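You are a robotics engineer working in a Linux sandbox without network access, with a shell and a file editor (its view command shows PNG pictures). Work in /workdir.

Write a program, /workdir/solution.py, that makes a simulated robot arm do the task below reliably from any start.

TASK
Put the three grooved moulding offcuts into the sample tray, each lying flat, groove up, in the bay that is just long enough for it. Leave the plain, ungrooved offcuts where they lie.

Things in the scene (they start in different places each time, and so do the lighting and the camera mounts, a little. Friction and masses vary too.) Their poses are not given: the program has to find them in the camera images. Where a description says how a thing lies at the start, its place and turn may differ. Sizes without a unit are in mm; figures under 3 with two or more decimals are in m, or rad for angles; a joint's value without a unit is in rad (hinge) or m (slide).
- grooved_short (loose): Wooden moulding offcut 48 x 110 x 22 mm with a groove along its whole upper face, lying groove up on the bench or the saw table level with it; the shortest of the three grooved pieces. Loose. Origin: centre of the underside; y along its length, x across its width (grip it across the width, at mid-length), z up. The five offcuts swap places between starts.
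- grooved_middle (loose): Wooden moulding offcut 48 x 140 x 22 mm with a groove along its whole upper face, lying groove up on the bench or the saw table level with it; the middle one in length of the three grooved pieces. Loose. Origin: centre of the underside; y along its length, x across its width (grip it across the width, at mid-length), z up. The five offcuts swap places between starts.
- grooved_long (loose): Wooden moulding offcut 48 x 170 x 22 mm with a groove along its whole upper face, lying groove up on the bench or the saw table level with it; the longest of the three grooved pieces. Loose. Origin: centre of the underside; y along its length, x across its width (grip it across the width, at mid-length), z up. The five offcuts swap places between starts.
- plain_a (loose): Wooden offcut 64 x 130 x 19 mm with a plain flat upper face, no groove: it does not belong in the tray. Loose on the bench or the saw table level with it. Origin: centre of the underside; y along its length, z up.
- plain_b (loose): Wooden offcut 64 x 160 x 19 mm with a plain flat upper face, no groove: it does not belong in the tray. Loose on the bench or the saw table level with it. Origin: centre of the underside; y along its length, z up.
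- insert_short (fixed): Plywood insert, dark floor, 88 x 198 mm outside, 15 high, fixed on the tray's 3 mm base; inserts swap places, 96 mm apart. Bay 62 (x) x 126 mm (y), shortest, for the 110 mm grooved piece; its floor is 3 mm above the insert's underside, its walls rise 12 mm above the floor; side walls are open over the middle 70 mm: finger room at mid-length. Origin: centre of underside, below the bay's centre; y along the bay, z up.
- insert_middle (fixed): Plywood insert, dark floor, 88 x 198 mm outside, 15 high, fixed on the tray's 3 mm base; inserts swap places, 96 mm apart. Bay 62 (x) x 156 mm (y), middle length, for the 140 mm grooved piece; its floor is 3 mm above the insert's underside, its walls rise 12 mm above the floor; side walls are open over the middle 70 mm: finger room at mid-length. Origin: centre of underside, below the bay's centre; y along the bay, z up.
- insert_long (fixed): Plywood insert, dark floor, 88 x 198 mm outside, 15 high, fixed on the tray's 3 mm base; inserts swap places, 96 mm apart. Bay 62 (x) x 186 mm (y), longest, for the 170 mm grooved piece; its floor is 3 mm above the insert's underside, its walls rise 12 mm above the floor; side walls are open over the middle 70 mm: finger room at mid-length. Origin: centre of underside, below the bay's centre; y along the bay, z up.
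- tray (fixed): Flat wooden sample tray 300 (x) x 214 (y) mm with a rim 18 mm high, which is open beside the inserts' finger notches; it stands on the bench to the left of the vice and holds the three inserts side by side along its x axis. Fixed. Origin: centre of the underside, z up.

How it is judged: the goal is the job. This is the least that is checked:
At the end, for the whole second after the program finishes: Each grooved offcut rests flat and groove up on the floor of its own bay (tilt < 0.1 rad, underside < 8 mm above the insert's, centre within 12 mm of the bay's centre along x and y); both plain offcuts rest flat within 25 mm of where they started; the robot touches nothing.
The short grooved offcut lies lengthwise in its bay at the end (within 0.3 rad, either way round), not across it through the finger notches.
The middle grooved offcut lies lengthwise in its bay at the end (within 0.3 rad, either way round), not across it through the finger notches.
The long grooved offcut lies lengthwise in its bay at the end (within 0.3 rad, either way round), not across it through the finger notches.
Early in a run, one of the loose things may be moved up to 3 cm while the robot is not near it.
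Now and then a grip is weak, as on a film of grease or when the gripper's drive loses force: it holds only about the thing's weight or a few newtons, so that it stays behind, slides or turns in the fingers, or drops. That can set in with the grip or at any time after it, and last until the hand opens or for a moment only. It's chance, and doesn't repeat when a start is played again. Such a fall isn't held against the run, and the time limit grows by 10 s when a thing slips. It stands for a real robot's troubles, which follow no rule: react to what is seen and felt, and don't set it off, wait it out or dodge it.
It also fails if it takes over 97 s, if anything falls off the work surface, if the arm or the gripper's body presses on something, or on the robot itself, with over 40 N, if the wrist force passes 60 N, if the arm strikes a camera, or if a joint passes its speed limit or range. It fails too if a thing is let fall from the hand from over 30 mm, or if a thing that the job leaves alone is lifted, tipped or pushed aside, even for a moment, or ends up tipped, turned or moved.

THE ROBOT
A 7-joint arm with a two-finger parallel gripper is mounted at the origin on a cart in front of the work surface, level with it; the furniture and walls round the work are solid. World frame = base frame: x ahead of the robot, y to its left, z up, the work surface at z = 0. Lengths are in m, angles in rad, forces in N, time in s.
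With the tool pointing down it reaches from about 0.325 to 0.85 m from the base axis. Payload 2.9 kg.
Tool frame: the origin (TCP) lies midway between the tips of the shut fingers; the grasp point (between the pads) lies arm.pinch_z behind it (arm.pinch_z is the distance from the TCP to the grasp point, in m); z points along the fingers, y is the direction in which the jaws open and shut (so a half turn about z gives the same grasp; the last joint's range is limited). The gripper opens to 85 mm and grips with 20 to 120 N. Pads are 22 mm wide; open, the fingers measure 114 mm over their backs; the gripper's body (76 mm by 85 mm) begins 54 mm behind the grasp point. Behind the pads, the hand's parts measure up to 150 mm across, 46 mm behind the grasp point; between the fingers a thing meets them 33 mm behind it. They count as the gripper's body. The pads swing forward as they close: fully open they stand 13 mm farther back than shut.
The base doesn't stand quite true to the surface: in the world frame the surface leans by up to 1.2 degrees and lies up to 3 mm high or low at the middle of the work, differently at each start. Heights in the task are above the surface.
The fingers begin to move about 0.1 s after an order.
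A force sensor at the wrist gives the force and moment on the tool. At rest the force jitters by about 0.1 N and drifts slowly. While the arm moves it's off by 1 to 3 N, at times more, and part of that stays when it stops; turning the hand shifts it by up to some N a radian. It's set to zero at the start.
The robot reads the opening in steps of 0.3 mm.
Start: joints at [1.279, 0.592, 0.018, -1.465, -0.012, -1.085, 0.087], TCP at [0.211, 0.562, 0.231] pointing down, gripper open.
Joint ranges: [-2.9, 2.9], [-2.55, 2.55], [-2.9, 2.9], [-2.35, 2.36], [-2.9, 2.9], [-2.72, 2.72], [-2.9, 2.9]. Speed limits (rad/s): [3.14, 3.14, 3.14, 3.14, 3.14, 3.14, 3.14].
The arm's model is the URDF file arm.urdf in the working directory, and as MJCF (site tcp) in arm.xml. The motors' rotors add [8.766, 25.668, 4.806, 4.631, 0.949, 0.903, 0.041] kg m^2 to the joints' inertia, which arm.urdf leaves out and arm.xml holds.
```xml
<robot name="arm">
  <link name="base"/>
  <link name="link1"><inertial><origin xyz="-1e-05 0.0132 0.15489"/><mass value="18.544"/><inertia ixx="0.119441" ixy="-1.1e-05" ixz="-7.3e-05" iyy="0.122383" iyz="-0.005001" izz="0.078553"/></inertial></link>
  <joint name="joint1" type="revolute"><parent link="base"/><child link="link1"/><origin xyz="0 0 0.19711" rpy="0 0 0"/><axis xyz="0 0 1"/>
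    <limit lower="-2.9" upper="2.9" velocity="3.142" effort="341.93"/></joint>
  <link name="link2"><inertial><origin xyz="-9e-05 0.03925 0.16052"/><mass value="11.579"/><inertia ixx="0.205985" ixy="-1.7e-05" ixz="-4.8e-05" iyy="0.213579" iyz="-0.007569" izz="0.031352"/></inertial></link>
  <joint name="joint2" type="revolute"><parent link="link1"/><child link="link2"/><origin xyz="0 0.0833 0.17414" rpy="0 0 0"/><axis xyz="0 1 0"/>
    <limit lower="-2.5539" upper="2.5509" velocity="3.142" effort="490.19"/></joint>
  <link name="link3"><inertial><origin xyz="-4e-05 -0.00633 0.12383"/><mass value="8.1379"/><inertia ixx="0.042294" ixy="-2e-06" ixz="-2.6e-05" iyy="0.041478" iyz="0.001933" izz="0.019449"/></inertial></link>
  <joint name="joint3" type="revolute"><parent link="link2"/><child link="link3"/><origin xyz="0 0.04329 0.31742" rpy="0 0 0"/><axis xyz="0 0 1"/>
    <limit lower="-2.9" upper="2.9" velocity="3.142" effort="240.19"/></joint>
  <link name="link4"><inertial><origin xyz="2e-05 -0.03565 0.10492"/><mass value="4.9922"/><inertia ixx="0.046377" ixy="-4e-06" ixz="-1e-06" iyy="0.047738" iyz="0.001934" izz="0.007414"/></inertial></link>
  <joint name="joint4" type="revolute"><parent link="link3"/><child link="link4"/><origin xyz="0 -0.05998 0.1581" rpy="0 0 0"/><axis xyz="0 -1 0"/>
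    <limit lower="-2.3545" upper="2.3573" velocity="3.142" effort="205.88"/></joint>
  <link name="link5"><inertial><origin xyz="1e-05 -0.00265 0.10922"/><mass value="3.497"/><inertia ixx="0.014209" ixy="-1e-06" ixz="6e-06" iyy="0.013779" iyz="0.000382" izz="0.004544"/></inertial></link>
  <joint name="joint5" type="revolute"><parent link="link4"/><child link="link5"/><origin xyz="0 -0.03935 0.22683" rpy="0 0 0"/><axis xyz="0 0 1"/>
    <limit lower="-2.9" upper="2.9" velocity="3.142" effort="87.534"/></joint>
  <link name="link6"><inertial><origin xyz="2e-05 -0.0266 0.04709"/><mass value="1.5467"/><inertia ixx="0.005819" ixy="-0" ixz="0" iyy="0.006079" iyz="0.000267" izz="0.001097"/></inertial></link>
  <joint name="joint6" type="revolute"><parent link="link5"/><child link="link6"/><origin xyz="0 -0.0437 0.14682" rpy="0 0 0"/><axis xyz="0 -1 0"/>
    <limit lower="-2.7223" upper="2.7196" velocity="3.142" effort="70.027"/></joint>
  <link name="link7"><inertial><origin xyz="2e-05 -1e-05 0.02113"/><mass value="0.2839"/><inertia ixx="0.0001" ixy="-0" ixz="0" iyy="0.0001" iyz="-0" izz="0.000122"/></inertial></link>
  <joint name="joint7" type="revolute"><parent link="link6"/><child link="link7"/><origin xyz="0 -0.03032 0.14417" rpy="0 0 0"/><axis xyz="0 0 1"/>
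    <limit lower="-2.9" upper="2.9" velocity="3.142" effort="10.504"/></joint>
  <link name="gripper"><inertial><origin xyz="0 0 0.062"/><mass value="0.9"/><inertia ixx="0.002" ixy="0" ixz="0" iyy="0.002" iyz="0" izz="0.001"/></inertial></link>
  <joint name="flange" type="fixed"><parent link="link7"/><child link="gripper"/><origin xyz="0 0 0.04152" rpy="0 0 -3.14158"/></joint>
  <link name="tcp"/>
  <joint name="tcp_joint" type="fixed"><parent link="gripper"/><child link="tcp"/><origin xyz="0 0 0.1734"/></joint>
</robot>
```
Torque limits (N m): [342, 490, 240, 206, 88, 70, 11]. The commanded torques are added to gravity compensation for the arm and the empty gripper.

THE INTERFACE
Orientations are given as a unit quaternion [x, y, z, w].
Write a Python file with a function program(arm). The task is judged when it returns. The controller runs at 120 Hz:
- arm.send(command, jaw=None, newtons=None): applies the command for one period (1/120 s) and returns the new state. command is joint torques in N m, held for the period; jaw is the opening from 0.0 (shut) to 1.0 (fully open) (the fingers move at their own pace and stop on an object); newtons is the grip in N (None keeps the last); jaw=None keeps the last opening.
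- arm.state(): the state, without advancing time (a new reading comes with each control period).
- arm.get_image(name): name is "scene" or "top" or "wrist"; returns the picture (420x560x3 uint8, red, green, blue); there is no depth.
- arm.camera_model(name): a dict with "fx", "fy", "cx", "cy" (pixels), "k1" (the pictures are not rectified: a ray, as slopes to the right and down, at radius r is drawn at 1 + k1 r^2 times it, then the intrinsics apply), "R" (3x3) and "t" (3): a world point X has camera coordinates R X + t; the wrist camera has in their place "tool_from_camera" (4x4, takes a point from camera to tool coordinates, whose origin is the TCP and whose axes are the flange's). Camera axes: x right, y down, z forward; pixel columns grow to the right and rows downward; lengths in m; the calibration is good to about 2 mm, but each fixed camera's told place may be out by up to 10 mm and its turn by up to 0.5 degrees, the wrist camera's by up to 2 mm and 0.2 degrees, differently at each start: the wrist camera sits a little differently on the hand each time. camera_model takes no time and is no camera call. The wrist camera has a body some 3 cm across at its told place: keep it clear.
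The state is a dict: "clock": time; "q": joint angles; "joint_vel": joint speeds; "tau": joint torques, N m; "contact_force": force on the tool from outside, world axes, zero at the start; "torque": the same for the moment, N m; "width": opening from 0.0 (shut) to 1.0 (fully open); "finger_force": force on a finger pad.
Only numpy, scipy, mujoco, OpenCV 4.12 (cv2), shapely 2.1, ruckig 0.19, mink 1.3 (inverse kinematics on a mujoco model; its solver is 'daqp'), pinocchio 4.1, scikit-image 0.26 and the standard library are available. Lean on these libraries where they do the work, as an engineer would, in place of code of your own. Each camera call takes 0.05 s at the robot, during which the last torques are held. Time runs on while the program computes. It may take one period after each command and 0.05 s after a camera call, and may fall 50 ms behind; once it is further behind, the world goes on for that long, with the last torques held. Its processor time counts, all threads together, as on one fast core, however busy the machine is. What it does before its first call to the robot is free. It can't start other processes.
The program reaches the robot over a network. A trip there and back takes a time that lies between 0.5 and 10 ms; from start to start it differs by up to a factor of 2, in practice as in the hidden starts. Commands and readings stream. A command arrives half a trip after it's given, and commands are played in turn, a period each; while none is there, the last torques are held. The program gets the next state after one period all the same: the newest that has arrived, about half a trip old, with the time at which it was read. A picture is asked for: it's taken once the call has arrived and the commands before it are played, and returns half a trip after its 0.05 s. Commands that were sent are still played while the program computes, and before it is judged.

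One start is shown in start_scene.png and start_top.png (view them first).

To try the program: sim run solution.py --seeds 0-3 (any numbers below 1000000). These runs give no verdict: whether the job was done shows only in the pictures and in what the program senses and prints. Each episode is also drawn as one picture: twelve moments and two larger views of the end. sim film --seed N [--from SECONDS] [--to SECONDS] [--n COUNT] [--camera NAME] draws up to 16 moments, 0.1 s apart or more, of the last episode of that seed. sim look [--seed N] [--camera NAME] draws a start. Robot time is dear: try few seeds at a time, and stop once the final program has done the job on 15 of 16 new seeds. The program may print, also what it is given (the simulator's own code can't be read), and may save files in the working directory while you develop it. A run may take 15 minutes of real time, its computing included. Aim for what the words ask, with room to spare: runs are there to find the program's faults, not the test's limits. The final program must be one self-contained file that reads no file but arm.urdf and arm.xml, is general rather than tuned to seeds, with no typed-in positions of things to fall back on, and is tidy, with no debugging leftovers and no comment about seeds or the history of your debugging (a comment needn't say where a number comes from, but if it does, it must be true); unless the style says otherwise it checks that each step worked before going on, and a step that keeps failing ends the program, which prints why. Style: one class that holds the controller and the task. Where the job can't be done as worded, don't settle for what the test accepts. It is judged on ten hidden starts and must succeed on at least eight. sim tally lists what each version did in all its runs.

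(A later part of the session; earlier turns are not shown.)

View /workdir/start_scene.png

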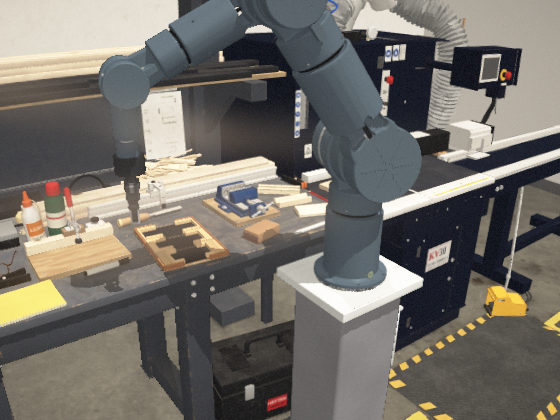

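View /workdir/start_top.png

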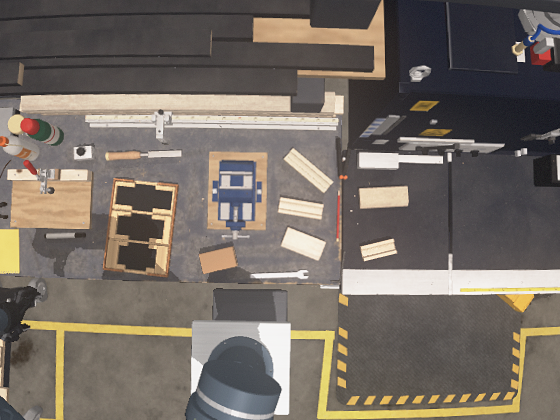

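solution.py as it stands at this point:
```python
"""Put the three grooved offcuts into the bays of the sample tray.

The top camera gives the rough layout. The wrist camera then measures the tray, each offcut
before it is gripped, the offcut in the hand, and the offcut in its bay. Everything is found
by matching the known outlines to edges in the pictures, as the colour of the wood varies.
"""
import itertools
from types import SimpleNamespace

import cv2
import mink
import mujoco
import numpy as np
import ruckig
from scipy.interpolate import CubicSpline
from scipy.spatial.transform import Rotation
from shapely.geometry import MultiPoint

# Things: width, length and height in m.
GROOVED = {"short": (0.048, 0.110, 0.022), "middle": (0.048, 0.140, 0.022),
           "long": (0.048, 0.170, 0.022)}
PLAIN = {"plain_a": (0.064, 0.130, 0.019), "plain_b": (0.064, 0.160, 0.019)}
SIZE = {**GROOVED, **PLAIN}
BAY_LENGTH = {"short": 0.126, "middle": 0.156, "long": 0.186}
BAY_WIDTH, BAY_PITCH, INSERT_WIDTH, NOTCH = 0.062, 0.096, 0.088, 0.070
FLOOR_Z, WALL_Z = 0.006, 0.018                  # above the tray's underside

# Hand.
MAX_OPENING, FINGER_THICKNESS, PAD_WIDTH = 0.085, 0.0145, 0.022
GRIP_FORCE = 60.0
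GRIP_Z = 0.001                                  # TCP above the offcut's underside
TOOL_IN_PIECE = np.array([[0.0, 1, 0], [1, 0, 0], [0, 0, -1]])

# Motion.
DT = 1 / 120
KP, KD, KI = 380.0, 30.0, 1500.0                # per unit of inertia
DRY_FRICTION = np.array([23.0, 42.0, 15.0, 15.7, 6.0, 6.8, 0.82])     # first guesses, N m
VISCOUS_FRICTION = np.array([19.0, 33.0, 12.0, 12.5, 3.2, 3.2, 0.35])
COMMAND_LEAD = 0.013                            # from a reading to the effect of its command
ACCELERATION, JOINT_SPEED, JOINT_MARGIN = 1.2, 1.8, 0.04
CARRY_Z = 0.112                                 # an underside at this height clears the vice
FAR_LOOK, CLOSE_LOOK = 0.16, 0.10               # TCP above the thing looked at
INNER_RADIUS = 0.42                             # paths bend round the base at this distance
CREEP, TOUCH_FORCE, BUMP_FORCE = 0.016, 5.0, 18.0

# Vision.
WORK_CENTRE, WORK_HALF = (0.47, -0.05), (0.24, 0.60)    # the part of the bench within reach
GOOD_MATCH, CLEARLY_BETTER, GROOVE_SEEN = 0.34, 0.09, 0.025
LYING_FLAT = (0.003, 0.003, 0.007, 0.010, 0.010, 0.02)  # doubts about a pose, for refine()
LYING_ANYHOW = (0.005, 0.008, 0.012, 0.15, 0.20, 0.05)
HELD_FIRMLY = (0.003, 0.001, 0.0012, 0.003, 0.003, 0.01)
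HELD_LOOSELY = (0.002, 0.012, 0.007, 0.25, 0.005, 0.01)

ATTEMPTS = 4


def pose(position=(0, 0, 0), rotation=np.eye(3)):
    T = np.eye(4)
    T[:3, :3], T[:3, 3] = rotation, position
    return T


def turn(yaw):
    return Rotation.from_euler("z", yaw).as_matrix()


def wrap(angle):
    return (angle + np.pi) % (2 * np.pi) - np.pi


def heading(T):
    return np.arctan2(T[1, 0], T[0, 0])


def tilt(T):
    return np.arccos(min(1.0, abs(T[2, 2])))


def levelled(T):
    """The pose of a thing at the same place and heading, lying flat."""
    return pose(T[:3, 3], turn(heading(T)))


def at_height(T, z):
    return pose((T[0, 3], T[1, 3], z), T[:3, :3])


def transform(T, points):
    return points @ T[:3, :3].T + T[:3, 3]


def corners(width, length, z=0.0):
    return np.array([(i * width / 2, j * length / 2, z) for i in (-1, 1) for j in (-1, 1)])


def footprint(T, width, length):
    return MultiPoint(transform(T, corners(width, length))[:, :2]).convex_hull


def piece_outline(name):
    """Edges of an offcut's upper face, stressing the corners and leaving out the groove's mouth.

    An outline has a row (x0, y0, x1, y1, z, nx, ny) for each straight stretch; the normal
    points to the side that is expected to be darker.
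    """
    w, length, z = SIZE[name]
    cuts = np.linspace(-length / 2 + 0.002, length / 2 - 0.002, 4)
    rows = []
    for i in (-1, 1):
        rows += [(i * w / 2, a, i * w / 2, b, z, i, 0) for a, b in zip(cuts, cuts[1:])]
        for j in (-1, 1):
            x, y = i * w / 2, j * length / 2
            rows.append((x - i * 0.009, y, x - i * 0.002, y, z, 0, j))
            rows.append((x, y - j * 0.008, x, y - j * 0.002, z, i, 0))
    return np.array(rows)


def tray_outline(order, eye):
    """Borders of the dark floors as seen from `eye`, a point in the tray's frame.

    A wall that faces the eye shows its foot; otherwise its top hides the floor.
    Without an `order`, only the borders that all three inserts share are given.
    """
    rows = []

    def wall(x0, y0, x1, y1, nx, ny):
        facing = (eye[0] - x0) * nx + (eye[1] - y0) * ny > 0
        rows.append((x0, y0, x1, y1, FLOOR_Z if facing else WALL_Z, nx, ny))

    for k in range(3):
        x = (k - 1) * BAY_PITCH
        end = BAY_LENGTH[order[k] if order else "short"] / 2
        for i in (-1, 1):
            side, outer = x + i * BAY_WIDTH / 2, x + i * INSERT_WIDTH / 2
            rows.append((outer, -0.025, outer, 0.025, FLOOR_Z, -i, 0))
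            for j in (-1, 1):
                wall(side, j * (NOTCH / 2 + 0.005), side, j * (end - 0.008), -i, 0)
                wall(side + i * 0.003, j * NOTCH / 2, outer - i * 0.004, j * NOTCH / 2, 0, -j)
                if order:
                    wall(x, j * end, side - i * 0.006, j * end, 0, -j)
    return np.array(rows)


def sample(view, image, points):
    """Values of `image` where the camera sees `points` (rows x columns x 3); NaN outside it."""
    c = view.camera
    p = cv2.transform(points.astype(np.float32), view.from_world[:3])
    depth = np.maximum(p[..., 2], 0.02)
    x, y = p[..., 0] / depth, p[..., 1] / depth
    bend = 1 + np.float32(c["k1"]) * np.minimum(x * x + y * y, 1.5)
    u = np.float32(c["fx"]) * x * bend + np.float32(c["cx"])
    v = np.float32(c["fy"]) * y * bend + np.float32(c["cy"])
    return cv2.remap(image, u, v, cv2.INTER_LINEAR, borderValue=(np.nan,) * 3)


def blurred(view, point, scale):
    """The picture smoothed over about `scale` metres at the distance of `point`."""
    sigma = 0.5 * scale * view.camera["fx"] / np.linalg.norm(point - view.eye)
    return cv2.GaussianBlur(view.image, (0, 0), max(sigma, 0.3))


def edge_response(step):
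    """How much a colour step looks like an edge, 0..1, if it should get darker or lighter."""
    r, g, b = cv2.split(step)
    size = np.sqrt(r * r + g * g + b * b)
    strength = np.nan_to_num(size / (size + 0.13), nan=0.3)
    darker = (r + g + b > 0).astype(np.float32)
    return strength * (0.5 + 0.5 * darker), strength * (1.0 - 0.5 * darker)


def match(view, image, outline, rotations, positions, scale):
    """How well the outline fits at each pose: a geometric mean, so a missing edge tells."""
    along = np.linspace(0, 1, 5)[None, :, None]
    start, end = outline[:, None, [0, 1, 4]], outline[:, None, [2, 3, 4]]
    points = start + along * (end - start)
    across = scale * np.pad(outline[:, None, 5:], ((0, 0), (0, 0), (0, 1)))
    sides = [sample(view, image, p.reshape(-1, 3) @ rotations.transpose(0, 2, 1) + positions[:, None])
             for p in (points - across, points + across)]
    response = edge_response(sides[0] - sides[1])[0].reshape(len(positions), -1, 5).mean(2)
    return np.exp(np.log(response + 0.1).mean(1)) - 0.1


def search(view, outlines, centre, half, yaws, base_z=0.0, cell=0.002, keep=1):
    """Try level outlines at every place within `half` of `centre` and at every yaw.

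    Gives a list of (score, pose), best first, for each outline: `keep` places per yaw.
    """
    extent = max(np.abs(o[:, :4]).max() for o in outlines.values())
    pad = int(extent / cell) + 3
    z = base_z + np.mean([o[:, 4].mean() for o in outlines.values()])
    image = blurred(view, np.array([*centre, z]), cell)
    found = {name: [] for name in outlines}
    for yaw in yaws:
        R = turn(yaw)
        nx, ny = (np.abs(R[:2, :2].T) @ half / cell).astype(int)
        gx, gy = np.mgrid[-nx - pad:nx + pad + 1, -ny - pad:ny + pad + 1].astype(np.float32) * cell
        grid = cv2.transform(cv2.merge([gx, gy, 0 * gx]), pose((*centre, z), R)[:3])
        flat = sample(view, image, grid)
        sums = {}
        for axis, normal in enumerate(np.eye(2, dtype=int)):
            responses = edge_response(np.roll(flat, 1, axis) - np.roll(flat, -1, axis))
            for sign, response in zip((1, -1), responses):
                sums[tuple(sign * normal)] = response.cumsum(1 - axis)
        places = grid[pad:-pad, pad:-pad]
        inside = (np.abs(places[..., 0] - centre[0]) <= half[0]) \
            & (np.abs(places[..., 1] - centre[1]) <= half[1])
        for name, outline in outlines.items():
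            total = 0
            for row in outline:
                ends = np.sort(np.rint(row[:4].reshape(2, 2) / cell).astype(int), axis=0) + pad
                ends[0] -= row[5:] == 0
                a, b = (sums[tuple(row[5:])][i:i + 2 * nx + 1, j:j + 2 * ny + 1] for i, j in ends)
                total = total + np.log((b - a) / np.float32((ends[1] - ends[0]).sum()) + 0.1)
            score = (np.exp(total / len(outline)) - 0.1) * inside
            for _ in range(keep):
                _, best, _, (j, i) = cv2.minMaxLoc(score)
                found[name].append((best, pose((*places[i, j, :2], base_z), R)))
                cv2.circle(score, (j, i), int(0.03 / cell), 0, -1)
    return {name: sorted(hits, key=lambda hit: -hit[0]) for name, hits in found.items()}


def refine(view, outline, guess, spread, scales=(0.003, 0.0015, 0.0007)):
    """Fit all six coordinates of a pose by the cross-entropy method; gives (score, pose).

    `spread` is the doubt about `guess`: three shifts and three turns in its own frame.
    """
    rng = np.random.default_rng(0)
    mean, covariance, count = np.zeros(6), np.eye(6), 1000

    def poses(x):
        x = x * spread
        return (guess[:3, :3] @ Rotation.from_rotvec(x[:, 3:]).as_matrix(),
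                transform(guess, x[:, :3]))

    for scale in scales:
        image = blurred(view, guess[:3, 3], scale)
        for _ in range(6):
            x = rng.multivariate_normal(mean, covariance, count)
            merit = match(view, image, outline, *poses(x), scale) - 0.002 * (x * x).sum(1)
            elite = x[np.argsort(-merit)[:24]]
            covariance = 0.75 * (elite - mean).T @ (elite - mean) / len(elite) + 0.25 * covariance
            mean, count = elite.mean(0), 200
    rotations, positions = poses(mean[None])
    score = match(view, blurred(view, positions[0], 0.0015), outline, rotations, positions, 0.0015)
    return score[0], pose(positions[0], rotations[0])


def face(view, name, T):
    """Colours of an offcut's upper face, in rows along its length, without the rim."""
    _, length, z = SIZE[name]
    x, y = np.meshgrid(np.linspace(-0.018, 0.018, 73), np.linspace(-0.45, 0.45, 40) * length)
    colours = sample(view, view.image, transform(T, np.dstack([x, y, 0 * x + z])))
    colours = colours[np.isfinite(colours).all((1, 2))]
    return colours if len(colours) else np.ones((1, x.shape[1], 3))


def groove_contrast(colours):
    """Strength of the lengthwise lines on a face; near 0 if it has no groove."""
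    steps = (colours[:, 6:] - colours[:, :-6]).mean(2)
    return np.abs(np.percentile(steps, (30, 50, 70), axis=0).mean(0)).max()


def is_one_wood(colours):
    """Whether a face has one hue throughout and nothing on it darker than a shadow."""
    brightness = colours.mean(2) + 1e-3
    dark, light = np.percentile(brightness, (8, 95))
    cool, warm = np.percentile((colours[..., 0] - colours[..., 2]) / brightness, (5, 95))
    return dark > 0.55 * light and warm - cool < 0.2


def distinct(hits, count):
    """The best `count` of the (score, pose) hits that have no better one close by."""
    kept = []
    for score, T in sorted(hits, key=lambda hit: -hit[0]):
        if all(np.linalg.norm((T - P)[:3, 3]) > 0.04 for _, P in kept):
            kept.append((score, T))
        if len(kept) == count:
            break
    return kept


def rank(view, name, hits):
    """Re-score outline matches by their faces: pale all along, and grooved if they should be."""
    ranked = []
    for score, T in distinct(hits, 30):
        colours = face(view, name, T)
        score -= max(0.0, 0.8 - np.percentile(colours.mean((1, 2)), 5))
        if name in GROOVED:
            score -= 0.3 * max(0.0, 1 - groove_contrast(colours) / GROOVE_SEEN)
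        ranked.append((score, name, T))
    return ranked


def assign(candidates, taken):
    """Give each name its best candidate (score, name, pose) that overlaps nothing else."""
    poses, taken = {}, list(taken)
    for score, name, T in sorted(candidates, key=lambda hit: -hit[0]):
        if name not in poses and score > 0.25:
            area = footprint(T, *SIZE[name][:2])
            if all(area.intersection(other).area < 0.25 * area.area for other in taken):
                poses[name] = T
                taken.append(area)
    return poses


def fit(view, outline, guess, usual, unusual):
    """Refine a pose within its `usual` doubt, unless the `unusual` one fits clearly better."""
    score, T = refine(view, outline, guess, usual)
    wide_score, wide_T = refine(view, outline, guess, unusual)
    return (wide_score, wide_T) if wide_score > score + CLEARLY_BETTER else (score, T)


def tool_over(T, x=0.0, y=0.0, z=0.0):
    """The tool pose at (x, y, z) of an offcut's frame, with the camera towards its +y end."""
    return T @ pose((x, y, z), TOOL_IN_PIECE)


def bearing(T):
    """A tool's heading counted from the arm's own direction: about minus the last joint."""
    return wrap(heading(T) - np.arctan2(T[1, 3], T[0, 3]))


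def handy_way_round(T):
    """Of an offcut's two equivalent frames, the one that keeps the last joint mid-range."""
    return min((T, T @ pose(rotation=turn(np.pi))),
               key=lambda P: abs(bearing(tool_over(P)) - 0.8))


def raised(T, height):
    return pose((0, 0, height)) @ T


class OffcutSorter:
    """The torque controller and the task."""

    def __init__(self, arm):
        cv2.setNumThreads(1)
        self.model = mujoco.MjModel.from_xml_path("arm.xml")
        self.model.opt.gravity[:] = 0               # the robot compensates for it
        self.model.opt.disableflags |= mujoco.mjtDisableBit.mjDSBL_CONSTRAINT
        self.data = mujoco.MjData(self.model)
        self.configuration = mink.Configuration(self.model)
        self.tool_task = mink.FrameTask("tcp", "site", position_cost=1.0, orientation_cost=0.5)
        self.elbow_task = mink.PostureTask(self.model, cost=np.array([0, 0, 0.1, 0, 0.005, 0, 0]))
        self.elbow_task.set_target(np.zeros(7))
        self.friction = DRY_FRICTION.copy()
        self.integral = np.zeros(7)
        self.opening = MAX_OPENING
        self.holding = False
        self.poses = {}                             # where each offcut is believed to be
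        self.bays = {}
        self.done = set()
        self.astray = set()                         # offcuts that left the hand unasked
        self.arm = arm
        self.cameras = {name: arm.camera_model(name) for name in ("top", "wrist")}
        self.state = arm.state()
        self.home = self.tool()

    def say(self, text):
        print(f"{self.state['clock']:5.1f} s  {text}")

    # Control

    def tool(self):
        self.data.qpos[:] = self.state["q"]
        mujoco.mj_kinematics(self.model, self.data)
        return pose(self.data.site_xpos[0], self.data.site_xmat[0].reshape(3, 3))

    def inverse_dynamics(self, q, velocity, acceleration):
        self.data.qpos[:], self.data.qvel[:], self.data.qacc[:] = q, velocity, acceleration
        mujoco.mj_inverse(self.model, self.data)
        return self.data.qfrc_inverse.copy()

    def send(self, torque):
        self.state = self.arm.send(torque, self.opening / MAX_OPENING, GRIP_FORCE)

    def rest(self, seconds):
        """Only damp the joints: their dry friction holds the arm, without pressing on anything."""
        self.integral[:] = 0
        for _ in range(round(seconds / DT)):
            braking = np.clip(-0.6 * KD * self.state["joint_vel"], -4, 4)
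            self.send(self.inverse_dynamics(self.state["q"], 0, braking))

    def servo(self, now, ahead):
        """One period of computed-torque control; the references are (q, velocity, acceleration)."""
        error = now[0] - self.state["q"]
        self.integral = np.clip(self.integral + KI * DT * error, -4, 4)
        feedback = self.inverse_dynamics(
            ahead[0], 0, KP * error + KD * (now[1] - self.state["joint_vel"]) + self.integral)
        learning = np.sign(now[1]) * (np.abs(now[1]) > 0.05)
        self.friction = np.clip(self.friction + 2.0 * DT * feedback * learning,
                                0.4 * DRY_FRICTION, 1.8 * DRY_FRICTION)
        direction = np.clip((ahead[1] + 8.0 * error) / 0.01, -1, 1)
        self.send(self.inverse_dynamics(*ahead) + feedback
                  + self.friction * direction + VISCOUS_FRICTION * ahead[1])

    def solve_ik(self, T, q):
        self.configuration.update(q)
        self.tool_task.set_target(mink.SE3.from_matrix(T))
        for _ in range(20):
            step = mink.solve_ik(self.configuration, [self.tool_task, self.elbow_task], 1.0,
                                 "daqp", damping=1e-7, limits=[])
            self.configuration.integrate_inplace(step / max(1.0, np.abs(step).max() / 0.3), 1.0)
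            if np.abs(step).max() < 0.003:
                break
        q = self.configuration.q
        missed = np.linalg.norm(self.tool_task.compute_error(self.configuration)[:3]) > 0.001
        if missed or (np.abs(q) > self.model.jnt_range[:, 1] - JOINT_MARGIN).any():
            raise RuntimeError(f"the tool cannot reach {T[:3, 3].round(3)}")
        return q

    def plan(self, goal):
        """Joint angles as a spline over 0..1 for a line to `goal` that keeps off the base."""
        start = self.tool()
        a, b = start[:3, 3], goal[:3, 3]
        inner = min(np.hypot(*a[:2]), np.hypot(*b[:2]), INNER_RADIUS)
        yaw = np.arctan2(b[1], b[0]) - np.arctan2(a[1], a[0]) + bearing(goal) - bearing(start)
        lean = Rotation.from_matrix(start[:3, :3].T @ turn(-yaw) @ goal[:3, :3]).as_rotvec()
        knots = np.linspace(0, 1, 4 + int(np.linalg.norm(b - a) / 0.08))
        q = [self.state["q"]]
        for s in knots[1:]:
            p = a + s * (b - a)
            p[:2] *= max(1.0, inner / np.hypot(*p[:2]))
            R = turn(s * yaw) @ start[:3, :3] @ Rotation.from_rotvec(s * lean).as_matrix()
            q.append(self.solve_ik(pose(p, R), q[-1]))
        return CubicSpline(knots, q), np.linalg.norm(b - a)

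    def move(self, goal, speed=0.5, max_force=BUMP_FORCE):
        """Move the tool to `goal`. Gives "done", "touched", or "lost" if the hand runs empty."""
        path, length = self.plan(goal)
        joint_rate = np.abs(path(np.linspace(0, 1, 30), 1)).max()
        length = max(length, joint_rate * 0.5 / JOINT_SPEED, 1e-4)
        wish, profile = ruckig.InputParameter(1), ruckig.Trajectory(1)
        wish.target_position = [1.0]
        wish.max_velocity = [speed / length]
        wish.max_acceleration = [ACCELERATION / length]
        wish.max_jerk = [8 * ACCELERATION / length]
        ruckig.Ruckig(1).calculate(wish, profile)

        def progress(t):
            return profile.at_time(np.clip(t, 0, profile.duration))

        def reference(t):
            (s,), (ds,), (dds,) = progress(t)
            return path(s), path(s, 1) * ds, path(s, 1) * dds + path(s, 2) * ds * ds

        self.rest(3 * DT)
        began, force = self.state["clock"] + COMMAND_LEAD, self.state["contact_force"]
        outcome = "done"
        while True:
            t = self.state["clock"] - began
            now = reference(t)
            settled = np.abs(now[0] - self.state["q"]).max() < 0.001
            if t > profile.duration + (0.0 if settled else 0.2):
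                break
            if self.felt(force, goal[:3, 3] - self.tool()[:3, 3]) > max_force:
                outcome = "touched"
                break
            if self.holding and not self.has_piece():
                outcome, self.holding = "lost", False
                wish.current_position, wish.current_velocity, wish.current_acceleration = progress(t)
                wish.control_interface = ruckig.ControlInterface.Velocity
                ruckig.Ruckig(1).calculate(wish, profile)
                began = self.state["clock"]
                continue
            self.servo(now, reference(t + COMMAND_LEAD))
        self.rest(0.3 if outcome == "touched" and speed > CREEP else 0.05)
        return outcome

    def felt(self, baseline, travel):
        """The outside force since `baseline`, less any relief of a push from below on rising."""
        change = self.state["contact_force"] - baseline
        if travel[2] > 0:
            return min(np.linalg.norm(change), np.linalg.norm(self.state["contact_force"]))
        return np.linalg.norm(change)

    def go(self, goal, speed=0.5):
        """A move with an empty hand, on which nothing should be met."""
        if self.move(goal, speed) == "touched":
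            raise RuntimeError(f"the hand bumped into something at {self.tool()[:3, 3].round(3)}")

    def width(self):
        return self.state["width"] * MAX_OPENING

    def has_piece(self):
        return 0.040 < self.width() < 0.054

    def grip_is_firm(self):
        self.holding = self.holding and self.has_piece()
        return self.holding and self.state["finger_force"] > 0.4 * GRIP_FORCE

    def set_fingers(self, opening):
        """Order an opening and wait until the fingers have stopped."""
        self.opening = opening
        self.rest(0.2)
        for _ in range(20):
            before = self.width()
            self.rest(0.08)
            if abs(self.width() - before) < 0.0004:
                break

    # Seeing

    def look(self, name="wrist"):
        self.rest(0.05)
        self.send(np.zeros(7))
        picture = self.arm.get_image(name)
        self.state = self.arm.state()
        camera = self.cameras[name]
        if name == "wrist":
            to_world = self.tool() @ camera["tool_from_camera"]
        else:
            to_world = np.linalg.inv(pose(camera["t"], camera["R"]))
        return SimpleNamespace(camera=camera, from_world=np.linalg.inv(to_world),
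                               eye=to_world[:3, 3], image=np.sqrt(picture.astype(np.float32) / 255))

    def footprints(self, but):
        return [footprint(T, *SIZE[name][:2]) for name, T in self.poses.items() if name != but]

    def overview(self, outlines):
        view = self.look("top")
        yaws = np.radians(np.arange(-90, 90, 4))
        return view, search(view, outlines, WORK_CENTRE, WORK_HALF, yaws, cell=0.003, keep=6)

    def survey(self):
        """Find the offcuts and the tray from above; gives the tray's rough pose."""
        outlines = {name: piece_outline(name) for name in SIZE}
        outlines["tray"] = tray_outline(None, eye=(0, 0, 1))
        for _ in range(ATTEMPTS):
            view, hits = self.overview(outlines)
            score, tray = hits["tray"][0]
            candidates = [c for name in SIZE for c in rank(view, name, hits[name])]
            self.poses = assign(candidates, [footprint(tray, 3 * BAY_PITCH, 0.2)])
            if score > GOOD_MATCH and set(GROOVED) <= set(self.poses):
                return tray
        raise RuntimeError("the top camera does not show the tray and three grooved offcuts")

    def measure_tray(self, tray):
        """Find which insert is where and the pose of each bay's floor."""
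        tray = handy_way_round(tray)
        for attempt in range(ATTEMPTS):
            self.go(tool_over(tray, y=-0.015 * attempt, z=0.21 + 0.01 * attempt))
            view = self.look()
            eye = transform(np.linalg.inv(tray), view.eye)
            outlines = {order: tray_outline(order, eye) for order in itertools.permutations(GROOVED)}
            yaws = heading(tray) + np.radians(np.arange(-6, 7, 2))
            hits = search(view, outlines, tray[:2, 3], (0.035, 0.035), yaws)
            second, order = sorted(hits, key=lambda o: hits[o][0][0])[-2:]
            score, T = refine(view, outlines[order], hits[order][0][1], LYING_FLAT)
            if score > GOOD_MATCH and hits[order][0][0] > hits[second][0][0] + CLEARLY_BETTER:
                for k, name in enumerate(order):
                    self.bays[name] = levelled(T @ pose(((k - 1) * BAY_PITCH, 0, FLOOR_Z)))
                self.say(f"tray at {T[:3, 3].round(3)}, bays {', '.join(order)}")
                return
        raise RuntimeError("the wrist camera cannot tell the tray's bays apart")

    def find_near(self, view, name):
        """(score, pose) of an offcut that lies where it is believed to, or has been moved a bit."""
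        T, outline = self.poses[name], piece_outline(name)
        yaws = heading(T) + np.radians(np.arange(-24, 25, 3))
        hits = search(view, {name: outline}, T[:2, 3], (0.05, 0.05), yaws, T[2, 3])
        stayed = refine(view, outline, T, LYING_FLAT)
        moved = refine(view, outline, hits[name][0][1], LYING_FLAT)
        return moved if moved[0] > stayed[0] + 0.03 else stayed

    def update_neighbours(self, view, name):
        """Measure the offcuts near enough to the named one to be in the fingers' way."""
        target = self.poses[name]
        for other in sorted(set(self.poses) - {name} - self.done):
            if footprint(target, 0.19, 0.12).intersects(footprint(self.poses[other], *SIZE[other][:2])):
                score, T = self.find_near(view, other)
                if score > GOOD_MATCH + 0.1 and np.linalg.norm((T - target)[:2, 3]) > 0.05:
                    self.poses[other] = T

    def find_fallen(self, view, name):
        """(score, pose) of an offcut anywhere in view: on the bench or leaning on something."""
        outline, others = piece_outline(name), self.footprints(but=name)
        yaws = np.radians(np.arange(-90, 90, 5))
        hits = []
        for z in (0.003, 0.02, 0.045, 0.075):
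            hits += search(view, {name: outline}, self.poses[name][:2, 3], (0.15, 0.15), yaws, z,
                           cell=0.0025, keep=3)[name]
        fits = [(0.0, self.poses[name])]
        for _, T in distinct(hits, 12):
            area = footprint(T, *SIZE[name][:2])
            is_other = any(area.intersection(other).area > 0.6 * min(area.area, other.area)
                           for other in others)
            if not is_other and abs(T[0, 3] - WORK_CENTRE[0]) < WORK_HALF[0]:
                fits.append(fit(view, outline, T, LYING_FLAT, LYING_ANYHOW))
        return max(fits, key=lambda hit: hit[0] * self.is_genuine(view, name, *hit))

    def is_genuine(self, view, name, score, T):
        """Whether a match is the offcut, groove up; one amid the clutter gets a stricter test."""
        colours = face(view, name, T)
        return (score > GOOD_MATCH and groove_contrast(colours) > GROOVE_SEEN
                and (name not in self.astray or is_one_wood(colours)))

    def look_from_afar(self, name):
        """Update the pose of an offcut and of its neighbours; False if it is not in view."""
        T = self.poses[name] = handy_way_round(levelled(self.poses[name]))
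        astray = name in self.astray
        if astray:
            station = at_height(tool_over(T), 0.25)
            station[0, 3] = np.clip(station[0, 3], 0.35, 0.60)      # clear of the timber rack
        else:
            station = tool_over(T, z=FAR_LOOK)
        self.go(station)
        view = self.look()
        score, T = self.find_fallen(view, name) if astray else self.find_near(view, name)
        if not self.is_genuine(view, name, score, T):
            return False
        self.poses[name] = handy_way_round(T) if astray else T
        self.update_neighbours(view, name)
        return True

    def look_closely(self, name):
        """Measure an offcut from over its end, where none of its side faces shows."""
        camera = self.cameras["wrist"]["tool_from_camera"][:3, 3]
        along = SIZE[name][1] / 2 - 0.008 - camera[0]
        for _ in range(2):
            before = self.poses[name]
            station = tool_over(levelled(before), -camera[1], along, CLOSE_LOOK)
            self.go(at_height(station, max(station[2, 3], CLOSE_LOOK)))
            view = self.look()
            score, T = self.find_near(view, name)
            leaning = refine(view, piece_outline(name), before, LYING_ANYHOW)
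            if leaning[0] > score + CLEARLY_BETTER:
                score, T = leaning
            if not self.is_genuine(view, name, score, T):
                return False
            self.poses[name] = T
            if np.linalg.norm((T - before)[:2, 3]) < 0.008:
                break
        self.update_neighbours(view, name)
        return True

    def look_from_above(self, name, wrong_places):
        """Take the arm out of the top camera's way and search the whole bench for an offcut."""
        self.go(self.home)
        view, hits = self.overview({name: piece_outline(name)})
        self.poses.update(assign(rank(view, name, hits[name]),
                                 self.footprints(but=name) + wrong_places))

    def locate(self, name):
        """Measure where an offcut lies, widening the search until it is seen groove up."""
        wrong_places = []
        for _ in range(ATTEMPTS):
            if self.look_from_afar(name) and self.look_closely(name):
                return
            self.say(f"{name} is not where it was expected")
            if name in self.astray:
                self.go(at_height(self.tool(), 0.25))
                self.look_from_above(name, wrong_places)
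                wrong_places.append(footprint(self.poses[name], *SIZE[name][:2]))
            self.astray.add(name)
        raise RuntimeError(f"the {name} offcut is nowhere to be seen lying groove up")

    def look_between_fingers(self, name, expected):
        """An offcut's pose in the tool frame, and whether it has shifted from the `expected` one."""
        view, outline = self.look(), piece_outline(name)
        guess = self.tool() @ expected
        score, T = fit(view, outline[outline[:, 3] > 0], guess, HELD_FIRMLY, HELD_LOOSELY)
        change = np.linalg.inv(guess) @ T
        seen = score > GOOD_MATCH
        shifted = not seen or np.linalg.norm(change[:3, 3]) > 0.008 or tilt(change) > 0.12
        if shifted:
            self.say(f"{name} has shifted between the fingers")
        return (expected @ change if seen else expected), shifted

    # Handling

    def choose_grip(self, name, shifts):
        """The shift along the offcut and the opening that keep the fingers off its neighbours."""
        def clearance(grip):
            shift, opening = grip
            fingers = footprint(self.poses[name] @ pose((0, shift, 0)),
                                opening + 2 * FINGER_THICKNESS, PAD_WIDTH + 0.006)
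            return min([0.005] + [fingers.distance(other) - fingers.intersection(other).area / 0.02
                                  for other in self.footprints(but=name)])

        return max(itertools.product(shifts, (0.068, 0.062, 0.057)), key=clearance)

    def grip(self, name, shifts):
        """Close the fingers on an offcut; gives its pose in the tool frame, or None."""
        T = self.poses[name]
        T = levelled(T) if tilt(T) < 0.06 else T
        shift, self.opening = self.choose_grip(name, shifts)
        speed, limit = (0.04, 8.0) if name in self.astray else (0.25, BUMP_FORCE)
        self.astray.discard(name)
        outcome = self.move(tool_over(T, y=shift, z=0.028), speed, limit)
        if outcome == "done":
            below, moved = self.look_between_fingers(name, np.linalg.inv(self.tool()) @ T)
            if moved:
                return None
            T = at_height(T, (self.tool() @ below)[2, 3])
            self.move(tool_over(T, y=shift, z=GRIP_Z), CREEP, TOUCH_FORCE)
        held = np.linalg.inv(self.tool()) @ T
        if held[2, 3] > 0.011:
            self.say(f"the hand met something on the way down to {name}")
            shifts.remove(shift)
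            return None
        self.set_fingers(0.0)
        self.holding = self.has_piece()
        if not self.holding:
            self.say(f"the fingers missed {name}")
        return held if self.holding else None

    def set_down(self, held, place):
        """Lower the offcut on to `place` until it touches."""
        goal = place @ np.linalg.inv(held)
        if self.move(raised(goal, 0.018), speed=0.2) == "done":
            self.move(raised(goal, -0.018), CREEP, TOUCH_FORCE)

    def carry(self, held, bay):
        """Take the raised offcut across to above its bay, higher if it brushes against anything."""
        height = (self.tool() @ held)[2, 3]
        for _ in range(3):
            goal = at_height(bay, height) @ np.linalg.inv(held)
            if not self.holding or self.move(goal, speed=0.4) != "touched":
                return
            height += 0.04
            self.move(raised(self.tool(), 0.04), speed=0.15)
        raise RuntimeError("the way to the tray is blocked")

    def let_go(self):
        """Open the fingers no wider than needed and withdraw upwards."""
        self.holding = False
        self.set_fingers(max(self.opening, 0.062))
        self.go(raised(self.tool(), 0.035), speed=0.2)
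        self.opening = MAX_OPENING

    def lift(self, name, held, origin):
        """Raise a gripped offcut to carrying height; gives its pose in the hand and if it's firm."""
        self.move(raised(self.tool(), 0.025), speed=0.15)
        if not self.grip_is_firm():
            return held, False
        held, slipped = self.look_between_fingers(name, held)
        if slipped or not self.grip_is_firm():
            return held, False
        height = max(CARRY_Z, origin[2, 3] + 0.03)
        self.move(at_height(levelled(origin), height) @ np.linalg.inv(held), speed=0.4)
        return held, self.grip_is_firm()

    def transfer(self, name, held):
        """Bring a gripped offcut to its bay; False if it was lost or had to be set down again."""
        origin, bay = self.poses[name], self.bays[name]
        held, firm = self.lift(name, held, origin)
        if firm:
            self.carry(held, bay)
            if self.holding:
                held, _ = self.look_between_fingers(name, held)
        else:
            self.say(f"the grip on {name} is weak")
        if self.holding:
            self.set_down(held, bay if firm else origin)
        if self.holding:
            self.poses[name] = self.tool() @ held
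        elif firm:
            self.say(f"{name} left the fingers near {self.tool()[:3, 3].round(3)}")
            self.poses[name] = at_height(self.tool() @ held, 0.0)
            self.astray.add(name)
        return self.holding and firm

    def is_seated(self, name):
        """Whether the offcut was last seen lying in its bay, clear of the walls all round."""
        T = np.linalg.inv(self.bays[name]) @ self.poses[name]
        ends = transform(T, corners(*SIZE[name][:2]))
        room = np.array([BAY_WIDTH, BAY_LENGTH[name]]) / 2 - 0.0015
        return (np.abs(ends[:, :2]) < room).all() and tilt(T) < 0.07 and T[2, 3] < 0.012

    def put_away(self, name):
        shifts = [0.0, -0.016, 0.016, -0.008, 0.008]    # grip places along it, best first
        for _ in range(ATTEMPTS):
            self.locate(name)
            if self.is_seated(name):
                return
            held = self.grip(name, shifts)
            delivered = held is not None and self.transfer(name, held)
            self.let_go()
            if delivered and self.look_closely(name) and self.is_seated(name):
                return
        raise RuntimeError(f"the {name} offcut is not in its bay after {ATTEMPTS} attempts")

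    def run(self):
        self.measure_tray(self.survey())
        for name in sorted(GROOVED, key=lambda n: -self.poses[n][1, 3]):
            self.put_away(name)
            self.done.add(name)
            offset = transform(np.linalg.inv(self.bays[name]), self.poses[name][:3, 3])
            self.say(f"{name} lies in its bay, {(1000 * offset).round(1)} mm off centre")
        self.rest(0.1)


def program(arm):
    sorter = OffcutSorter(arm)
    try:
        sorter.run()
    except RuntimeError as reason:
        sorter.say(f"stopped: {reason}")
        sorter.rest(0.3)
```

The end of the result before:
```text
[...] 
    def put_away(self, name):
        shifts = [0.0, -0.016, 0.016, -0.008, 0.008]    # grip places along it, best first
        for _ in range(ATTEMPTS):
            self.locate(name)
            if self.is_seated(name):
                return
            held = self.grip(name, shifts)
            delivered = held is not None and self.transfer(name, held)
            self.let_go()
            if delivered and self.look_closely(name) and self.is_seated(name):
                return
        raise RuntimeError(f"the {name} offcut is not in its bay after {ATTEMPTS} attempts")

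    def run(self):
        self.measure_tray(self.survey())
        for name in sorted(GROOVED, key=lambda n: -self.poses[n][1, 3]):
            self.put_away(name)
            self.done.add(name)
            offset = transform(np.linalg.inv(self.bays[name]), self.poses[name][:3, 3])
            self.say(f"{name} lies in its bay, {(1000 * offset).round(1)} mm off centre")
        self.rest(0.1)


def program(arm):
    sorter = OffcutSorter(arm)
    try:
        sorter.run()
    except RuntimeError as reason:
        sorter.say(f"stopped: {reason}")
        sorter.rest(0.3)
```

```bash
cd /workdir; python3 - <<'E'
s=open('solution.py').read()
s=s.replace('''        self.move(at_height(levelled(origin), height) @ np.linalg.inv(held), speed=0.4)
        return held, self.grip_is_firm()''','''        outcome = self.move(at_height(levelled(origin), height) @ np.linalg.inv(held), speed=0.4)
        return held, self.grip_is_firm() and outcome == "done"''')
s=s.replace('''            station[0, 3] = np.clip(station[0, 3], 0.35, 0.60)      # clear of the timber rack
''','''            # Within reach, and with the camera clear of the timber rack.
            station[:2, 3] = np.clip(station[:2, 3], (0.35, -0.5), (0.6, 0.5))
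''')
s=s.replace("# offcuts that left the hand unasked","# offcuts that were dropped or not found")
s=s.replace('the grip on {name} is weak','{name} did not come up in a firm grip')
open('solution.py','w').write(s)
E
sed 's/^DROPS=.*/DROPS=[0.2,None,None,-0.2]/' drop.py | cat solution.py hook.py - > dev.py; sim run dev.py --seeds 108-109 | grep -v "done err"|grep -v " hand \["
sed 's/^DROPS=.*/DROPS=[-0.04,None,0.12]/' drop.py | cat solution.py hook.py - > dev.py; sim run dev.py --seeds 110-111 | grep -v "done err"|grep -v " hand \["
```

```text
seed 108: ran (81.69 s, 9.37 s of it while the program computed)
  peaks (forces smoothed over 0.04 s; joint_speed as a share of its limit): {'wrist_N': 35.7, 'joint_speed': 0.54}
  printed:
      3.5 s  tray at [0.493 0.294 0.004], bays short, middle, long
      6.4 s     close long True [ 0.4022 -0.1801 -0.0032] tilt 0.005 scores [0.71, 0.71, 0.71, 0.57, 0.57] g 0.051
     12.3 s     TEST RELEASE at [0.5349 0.1504 0.1127]
     13.0 s     move v=0.4 lost err [ 0.3 -0.4  0.4] F [-0.1 -0.6 -0.2]
     13.0 s  long left the fingers near [0.59  0.289 0.113]
     17.7 s     close long True [0.5833 0.25   0.019 ] tilt 0.050 scores [0.72, 0.71, 0.73] g 0.096
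     22.0 s     move v=0.016 touched err [0.3 0.4 3.6] F [-0.6 -0.1  1.1]
     22.7 s     move v=0.15 touched err [ -2.3   0.4 -25.1] F [ 3.5 -1.3 17.4]
     26.6 s     move v=0.016 touched err [ 0.3  0.2 17.7] F [-1.1 -1.9  3.3]
     28.6 s     close long True [0.5896 0.2893 0.0103] tilt 0.004 scores [0.69, 0.69, 0.69] g 0.095
     28.6 s  long lies in its bay, [ 1.2 -0.2 -0.9] mm off centre
     31.6 s     close middle True [ 0.5917 -0.2158  0.0021] tilt 0.004 scores [0.73, 0.73, 0.73, 0.72, 0.69] g 0.078
     31.6 s     grip (0.0, 0.057)
     41.2 s     move v=0.016 touched err [ 0.9 -0.2 18.8] F [-1.   0.1  1.7]
     43.1 s     close middle True [0.4935 0.2946 0.0112] tilt 0.005 scores [0.74, 0.74, 0.74] g 0.162
     43.1 s  middle lies in its bay, [1.  0.6 1.1] mm off centre
     46.6 s     close short True [ 0.427  -0.4379 -0.0023] tilt 0.003 scores [0.79, 0.79, 0.79, 0.25, 0.26] g 0.081
     52.4 s     TEST RELEASE at [ 0.4172 -0.2481  0.1137]
     53.6 s     move v=0.4 lost err [  22.8 -289.8    0.1] F [ 0.7 -0.6 -0.1]
     53.6 s  short left the fingers near [0.421 0.007 0.114]
     59.0 s     close short False [ 0.5066 -0.1195  0.0877] tilt 0.201 scores [0.3, 0.38, 0.35] g 0.161
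     59.0 s  short is not where it was expected
     67.4 s     close short True [ 0.4053 -0.122  -0.0005] tilt 0.007 scores [0.7, 0.7, 0.7, 0.28, 0.27] g 0.083
     78.2 s     move v=0.016 touched err [ 1.   0.5 18.6] F [-1.4  0.7  4.9]
     80.2 s     close short True [0.3973 0.2997 0.0094] tilt 0.007 scores [0.8, 0.8, 0.8] g 0.169
     80.2 s  short lies in its bay, [0.6 1.3 0.5] mm off centre
    rec 9682 [1.   1.04 0.98 1.   1.   1.02 1.01]
seed 109: stopped at 21.99 s: the force at the wrist passed 60 N (21.99 s, 3.22 s of it while the program computed)
  peaks (forces smoothed over 0.04 s; joint_speed as a share of its limit): {'wrist_N': 61.79, 'joint_speed': 0.44}
  printed:
      3.0 s  tray at [ 0.447  0.311 -0.005], bays short, middle, long
      5.8 s     close middle True [ 0.432  -0.1929  0.0048] tilt 0.005 scores [0.7, 0.7, 0.7, 0.34, 0.44] g 0.107
      5.8 s     grip (0.0, 0.062)
     11.8 s     TEST RELEASE at [0.4416 0.1533 0.1136]
     12.5 s     move v=0.4 lost err [ 0.1 -0.4  0.2] F [-0.2 -1.1  0.3]
     12.5 s  middle left the fingers near [0.447 0.311 0.114]
     16.9 s     close middle True [0.4503 0.2658 0.0144] tilt 0.034 scores [0.73, 0.73, 0.74] g 0.118
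    rec 3884 [1.   1.05 0.98 1.02 1.   1.01 0.99]
seed 108 drawn, picture: /workdir/pics/film_16_108.png
seed 109 drawn, picture: /workdir/pics/film_16_109.png
2 run
seed 110: ran (36.05 s, 6.08 s of it while the program computed)
  peaks (forces smoothed over 0.04 s; joint_speed as a share of its limit): {'wrist_N': 16.67, 'joint_speed': 0.47}
  printed:
      3.1 s  tray at [0.474 0.29  0.002], bays long, short, middle
      6.1 s     close long True [ 0.5254 -0.1872 -0.0002] tilt 0.001 scores [0.79, 0.79, 0.79, 0.43, 0.43, 0.47, 0.47] g 0.190
     11.9 s     TEST RELEASE at [ 0.4964 -0.0884  0.1137]
     12.8 s     move v=0.4 lost err [  42.4 -138.9    0. ] F [ 0.8  0.5 -0.1]
     12.8 s  long left the fingers near [0.422 0.151 0.113]
     15.0 s  long is not where it was expected
     23.3 s     close long True [0.5013 0.0243 0.0485] tilt 0.009 scores [0.7, 0.7, 0.7] g 0.192
     25.7 s     move v=0.04 touched err [0.3 0.3 1.4] F [-2.1  1.2  9.9]
     25.7 s  the hand met something on the way down to long
     28.5 s     close long True [0.5013 0.0241 0.0482] tilt 0.009 scores [0.7, 0.7, 0.7] g 0.190
     28.5 s     grip (-0.016, 0.068)
     29.7 s     move v=0.25 touched err [0.7 0.4 0.7] F [-4.2  2.6 16.6]
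     29.7 s  the hand met something on the way down to long
     32.6 s     close long True [0.5014 0.0242 0.0482] tilt 0.011 scores [0.7, 0.7, 0.7] g 0.192
     32.6 s     grip (0.016, 0.068)
     33.6 s     move v=0.25 touched err [-0.3 -0.4  1.8] F [-4.2  0.5 11.1]
     33.6 s  the hand met something on the way down to long
     34.5 s  stopped: the long offcut is not in its bay after 4 attempts
    rec 6868 [1.   1.04 0.98 1.01 1.   1.02 1.01]
seed 111: ran (29.34 s, 3.91 s of it while the program computed)
  peaks (forces smoothed over 0.04 s; joint_speed as a share of its limit): {'wrist_N': 14.16, 'joint_speed': 0.45}
  printed:
      3.2 s  tray at [ 0.492  0.305 -0.002], bays long, middle, short
      6.0 s     close short True [ 0.4018 -0.161   0.004 ] tilt 0.005 scores [0.75, 0.75, 0.75, 0.16, 0.22] g 0.167
     11.2 s     TEST RELEASE at [ 0.4314 -0.0873  0.1136]
     12.1 s     move v=0.4 lost err [ -64.7 -164.3    0.3] F [-0.3 -0.2  0.3]
     12.1 s  short left the fingers near [0.524 0.146 0.114]
     16.7 s     close short True [0.5036 0.0019 0.0515] tilt 0.003 scores [0.56, 0.56, 0.58] g 0.149
     19.4 s     move v=0.016 touched err [-0.  -0.3 24.7] F [-1.8  1.1  5.9]
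     19.4 s  the hand met something on the way down to short
     22.1 s     close short True [0.503  0.0097 0.0656] tilt 0.011 scores [0.51, 0.51, 0.58] g 0.146
     22.1 s     grip (-0.016, 0.068)
     22.9 s  short has shifted between the fingers
     25.9 s     close short True [0.5031 0.0114 0.0691] tilt 0.023 scores [0.5, 0.5, 0.55] g 0.144
     25.9 s     grip (-0.016, 0.068)
     26.8 s  short has shifted between the fingers
     27.7 s  stopped: the short offcut is not in its bay after 4 attempts
    rec 0733 [1.   1.04 0.98 1.02 1.   1.02 1.01]
seed 110 drawn, picture: /workdir/pics/film_18_110.png
seed 111 drawn, picture: /workdir/pics/film_18_111.png
2 run
```

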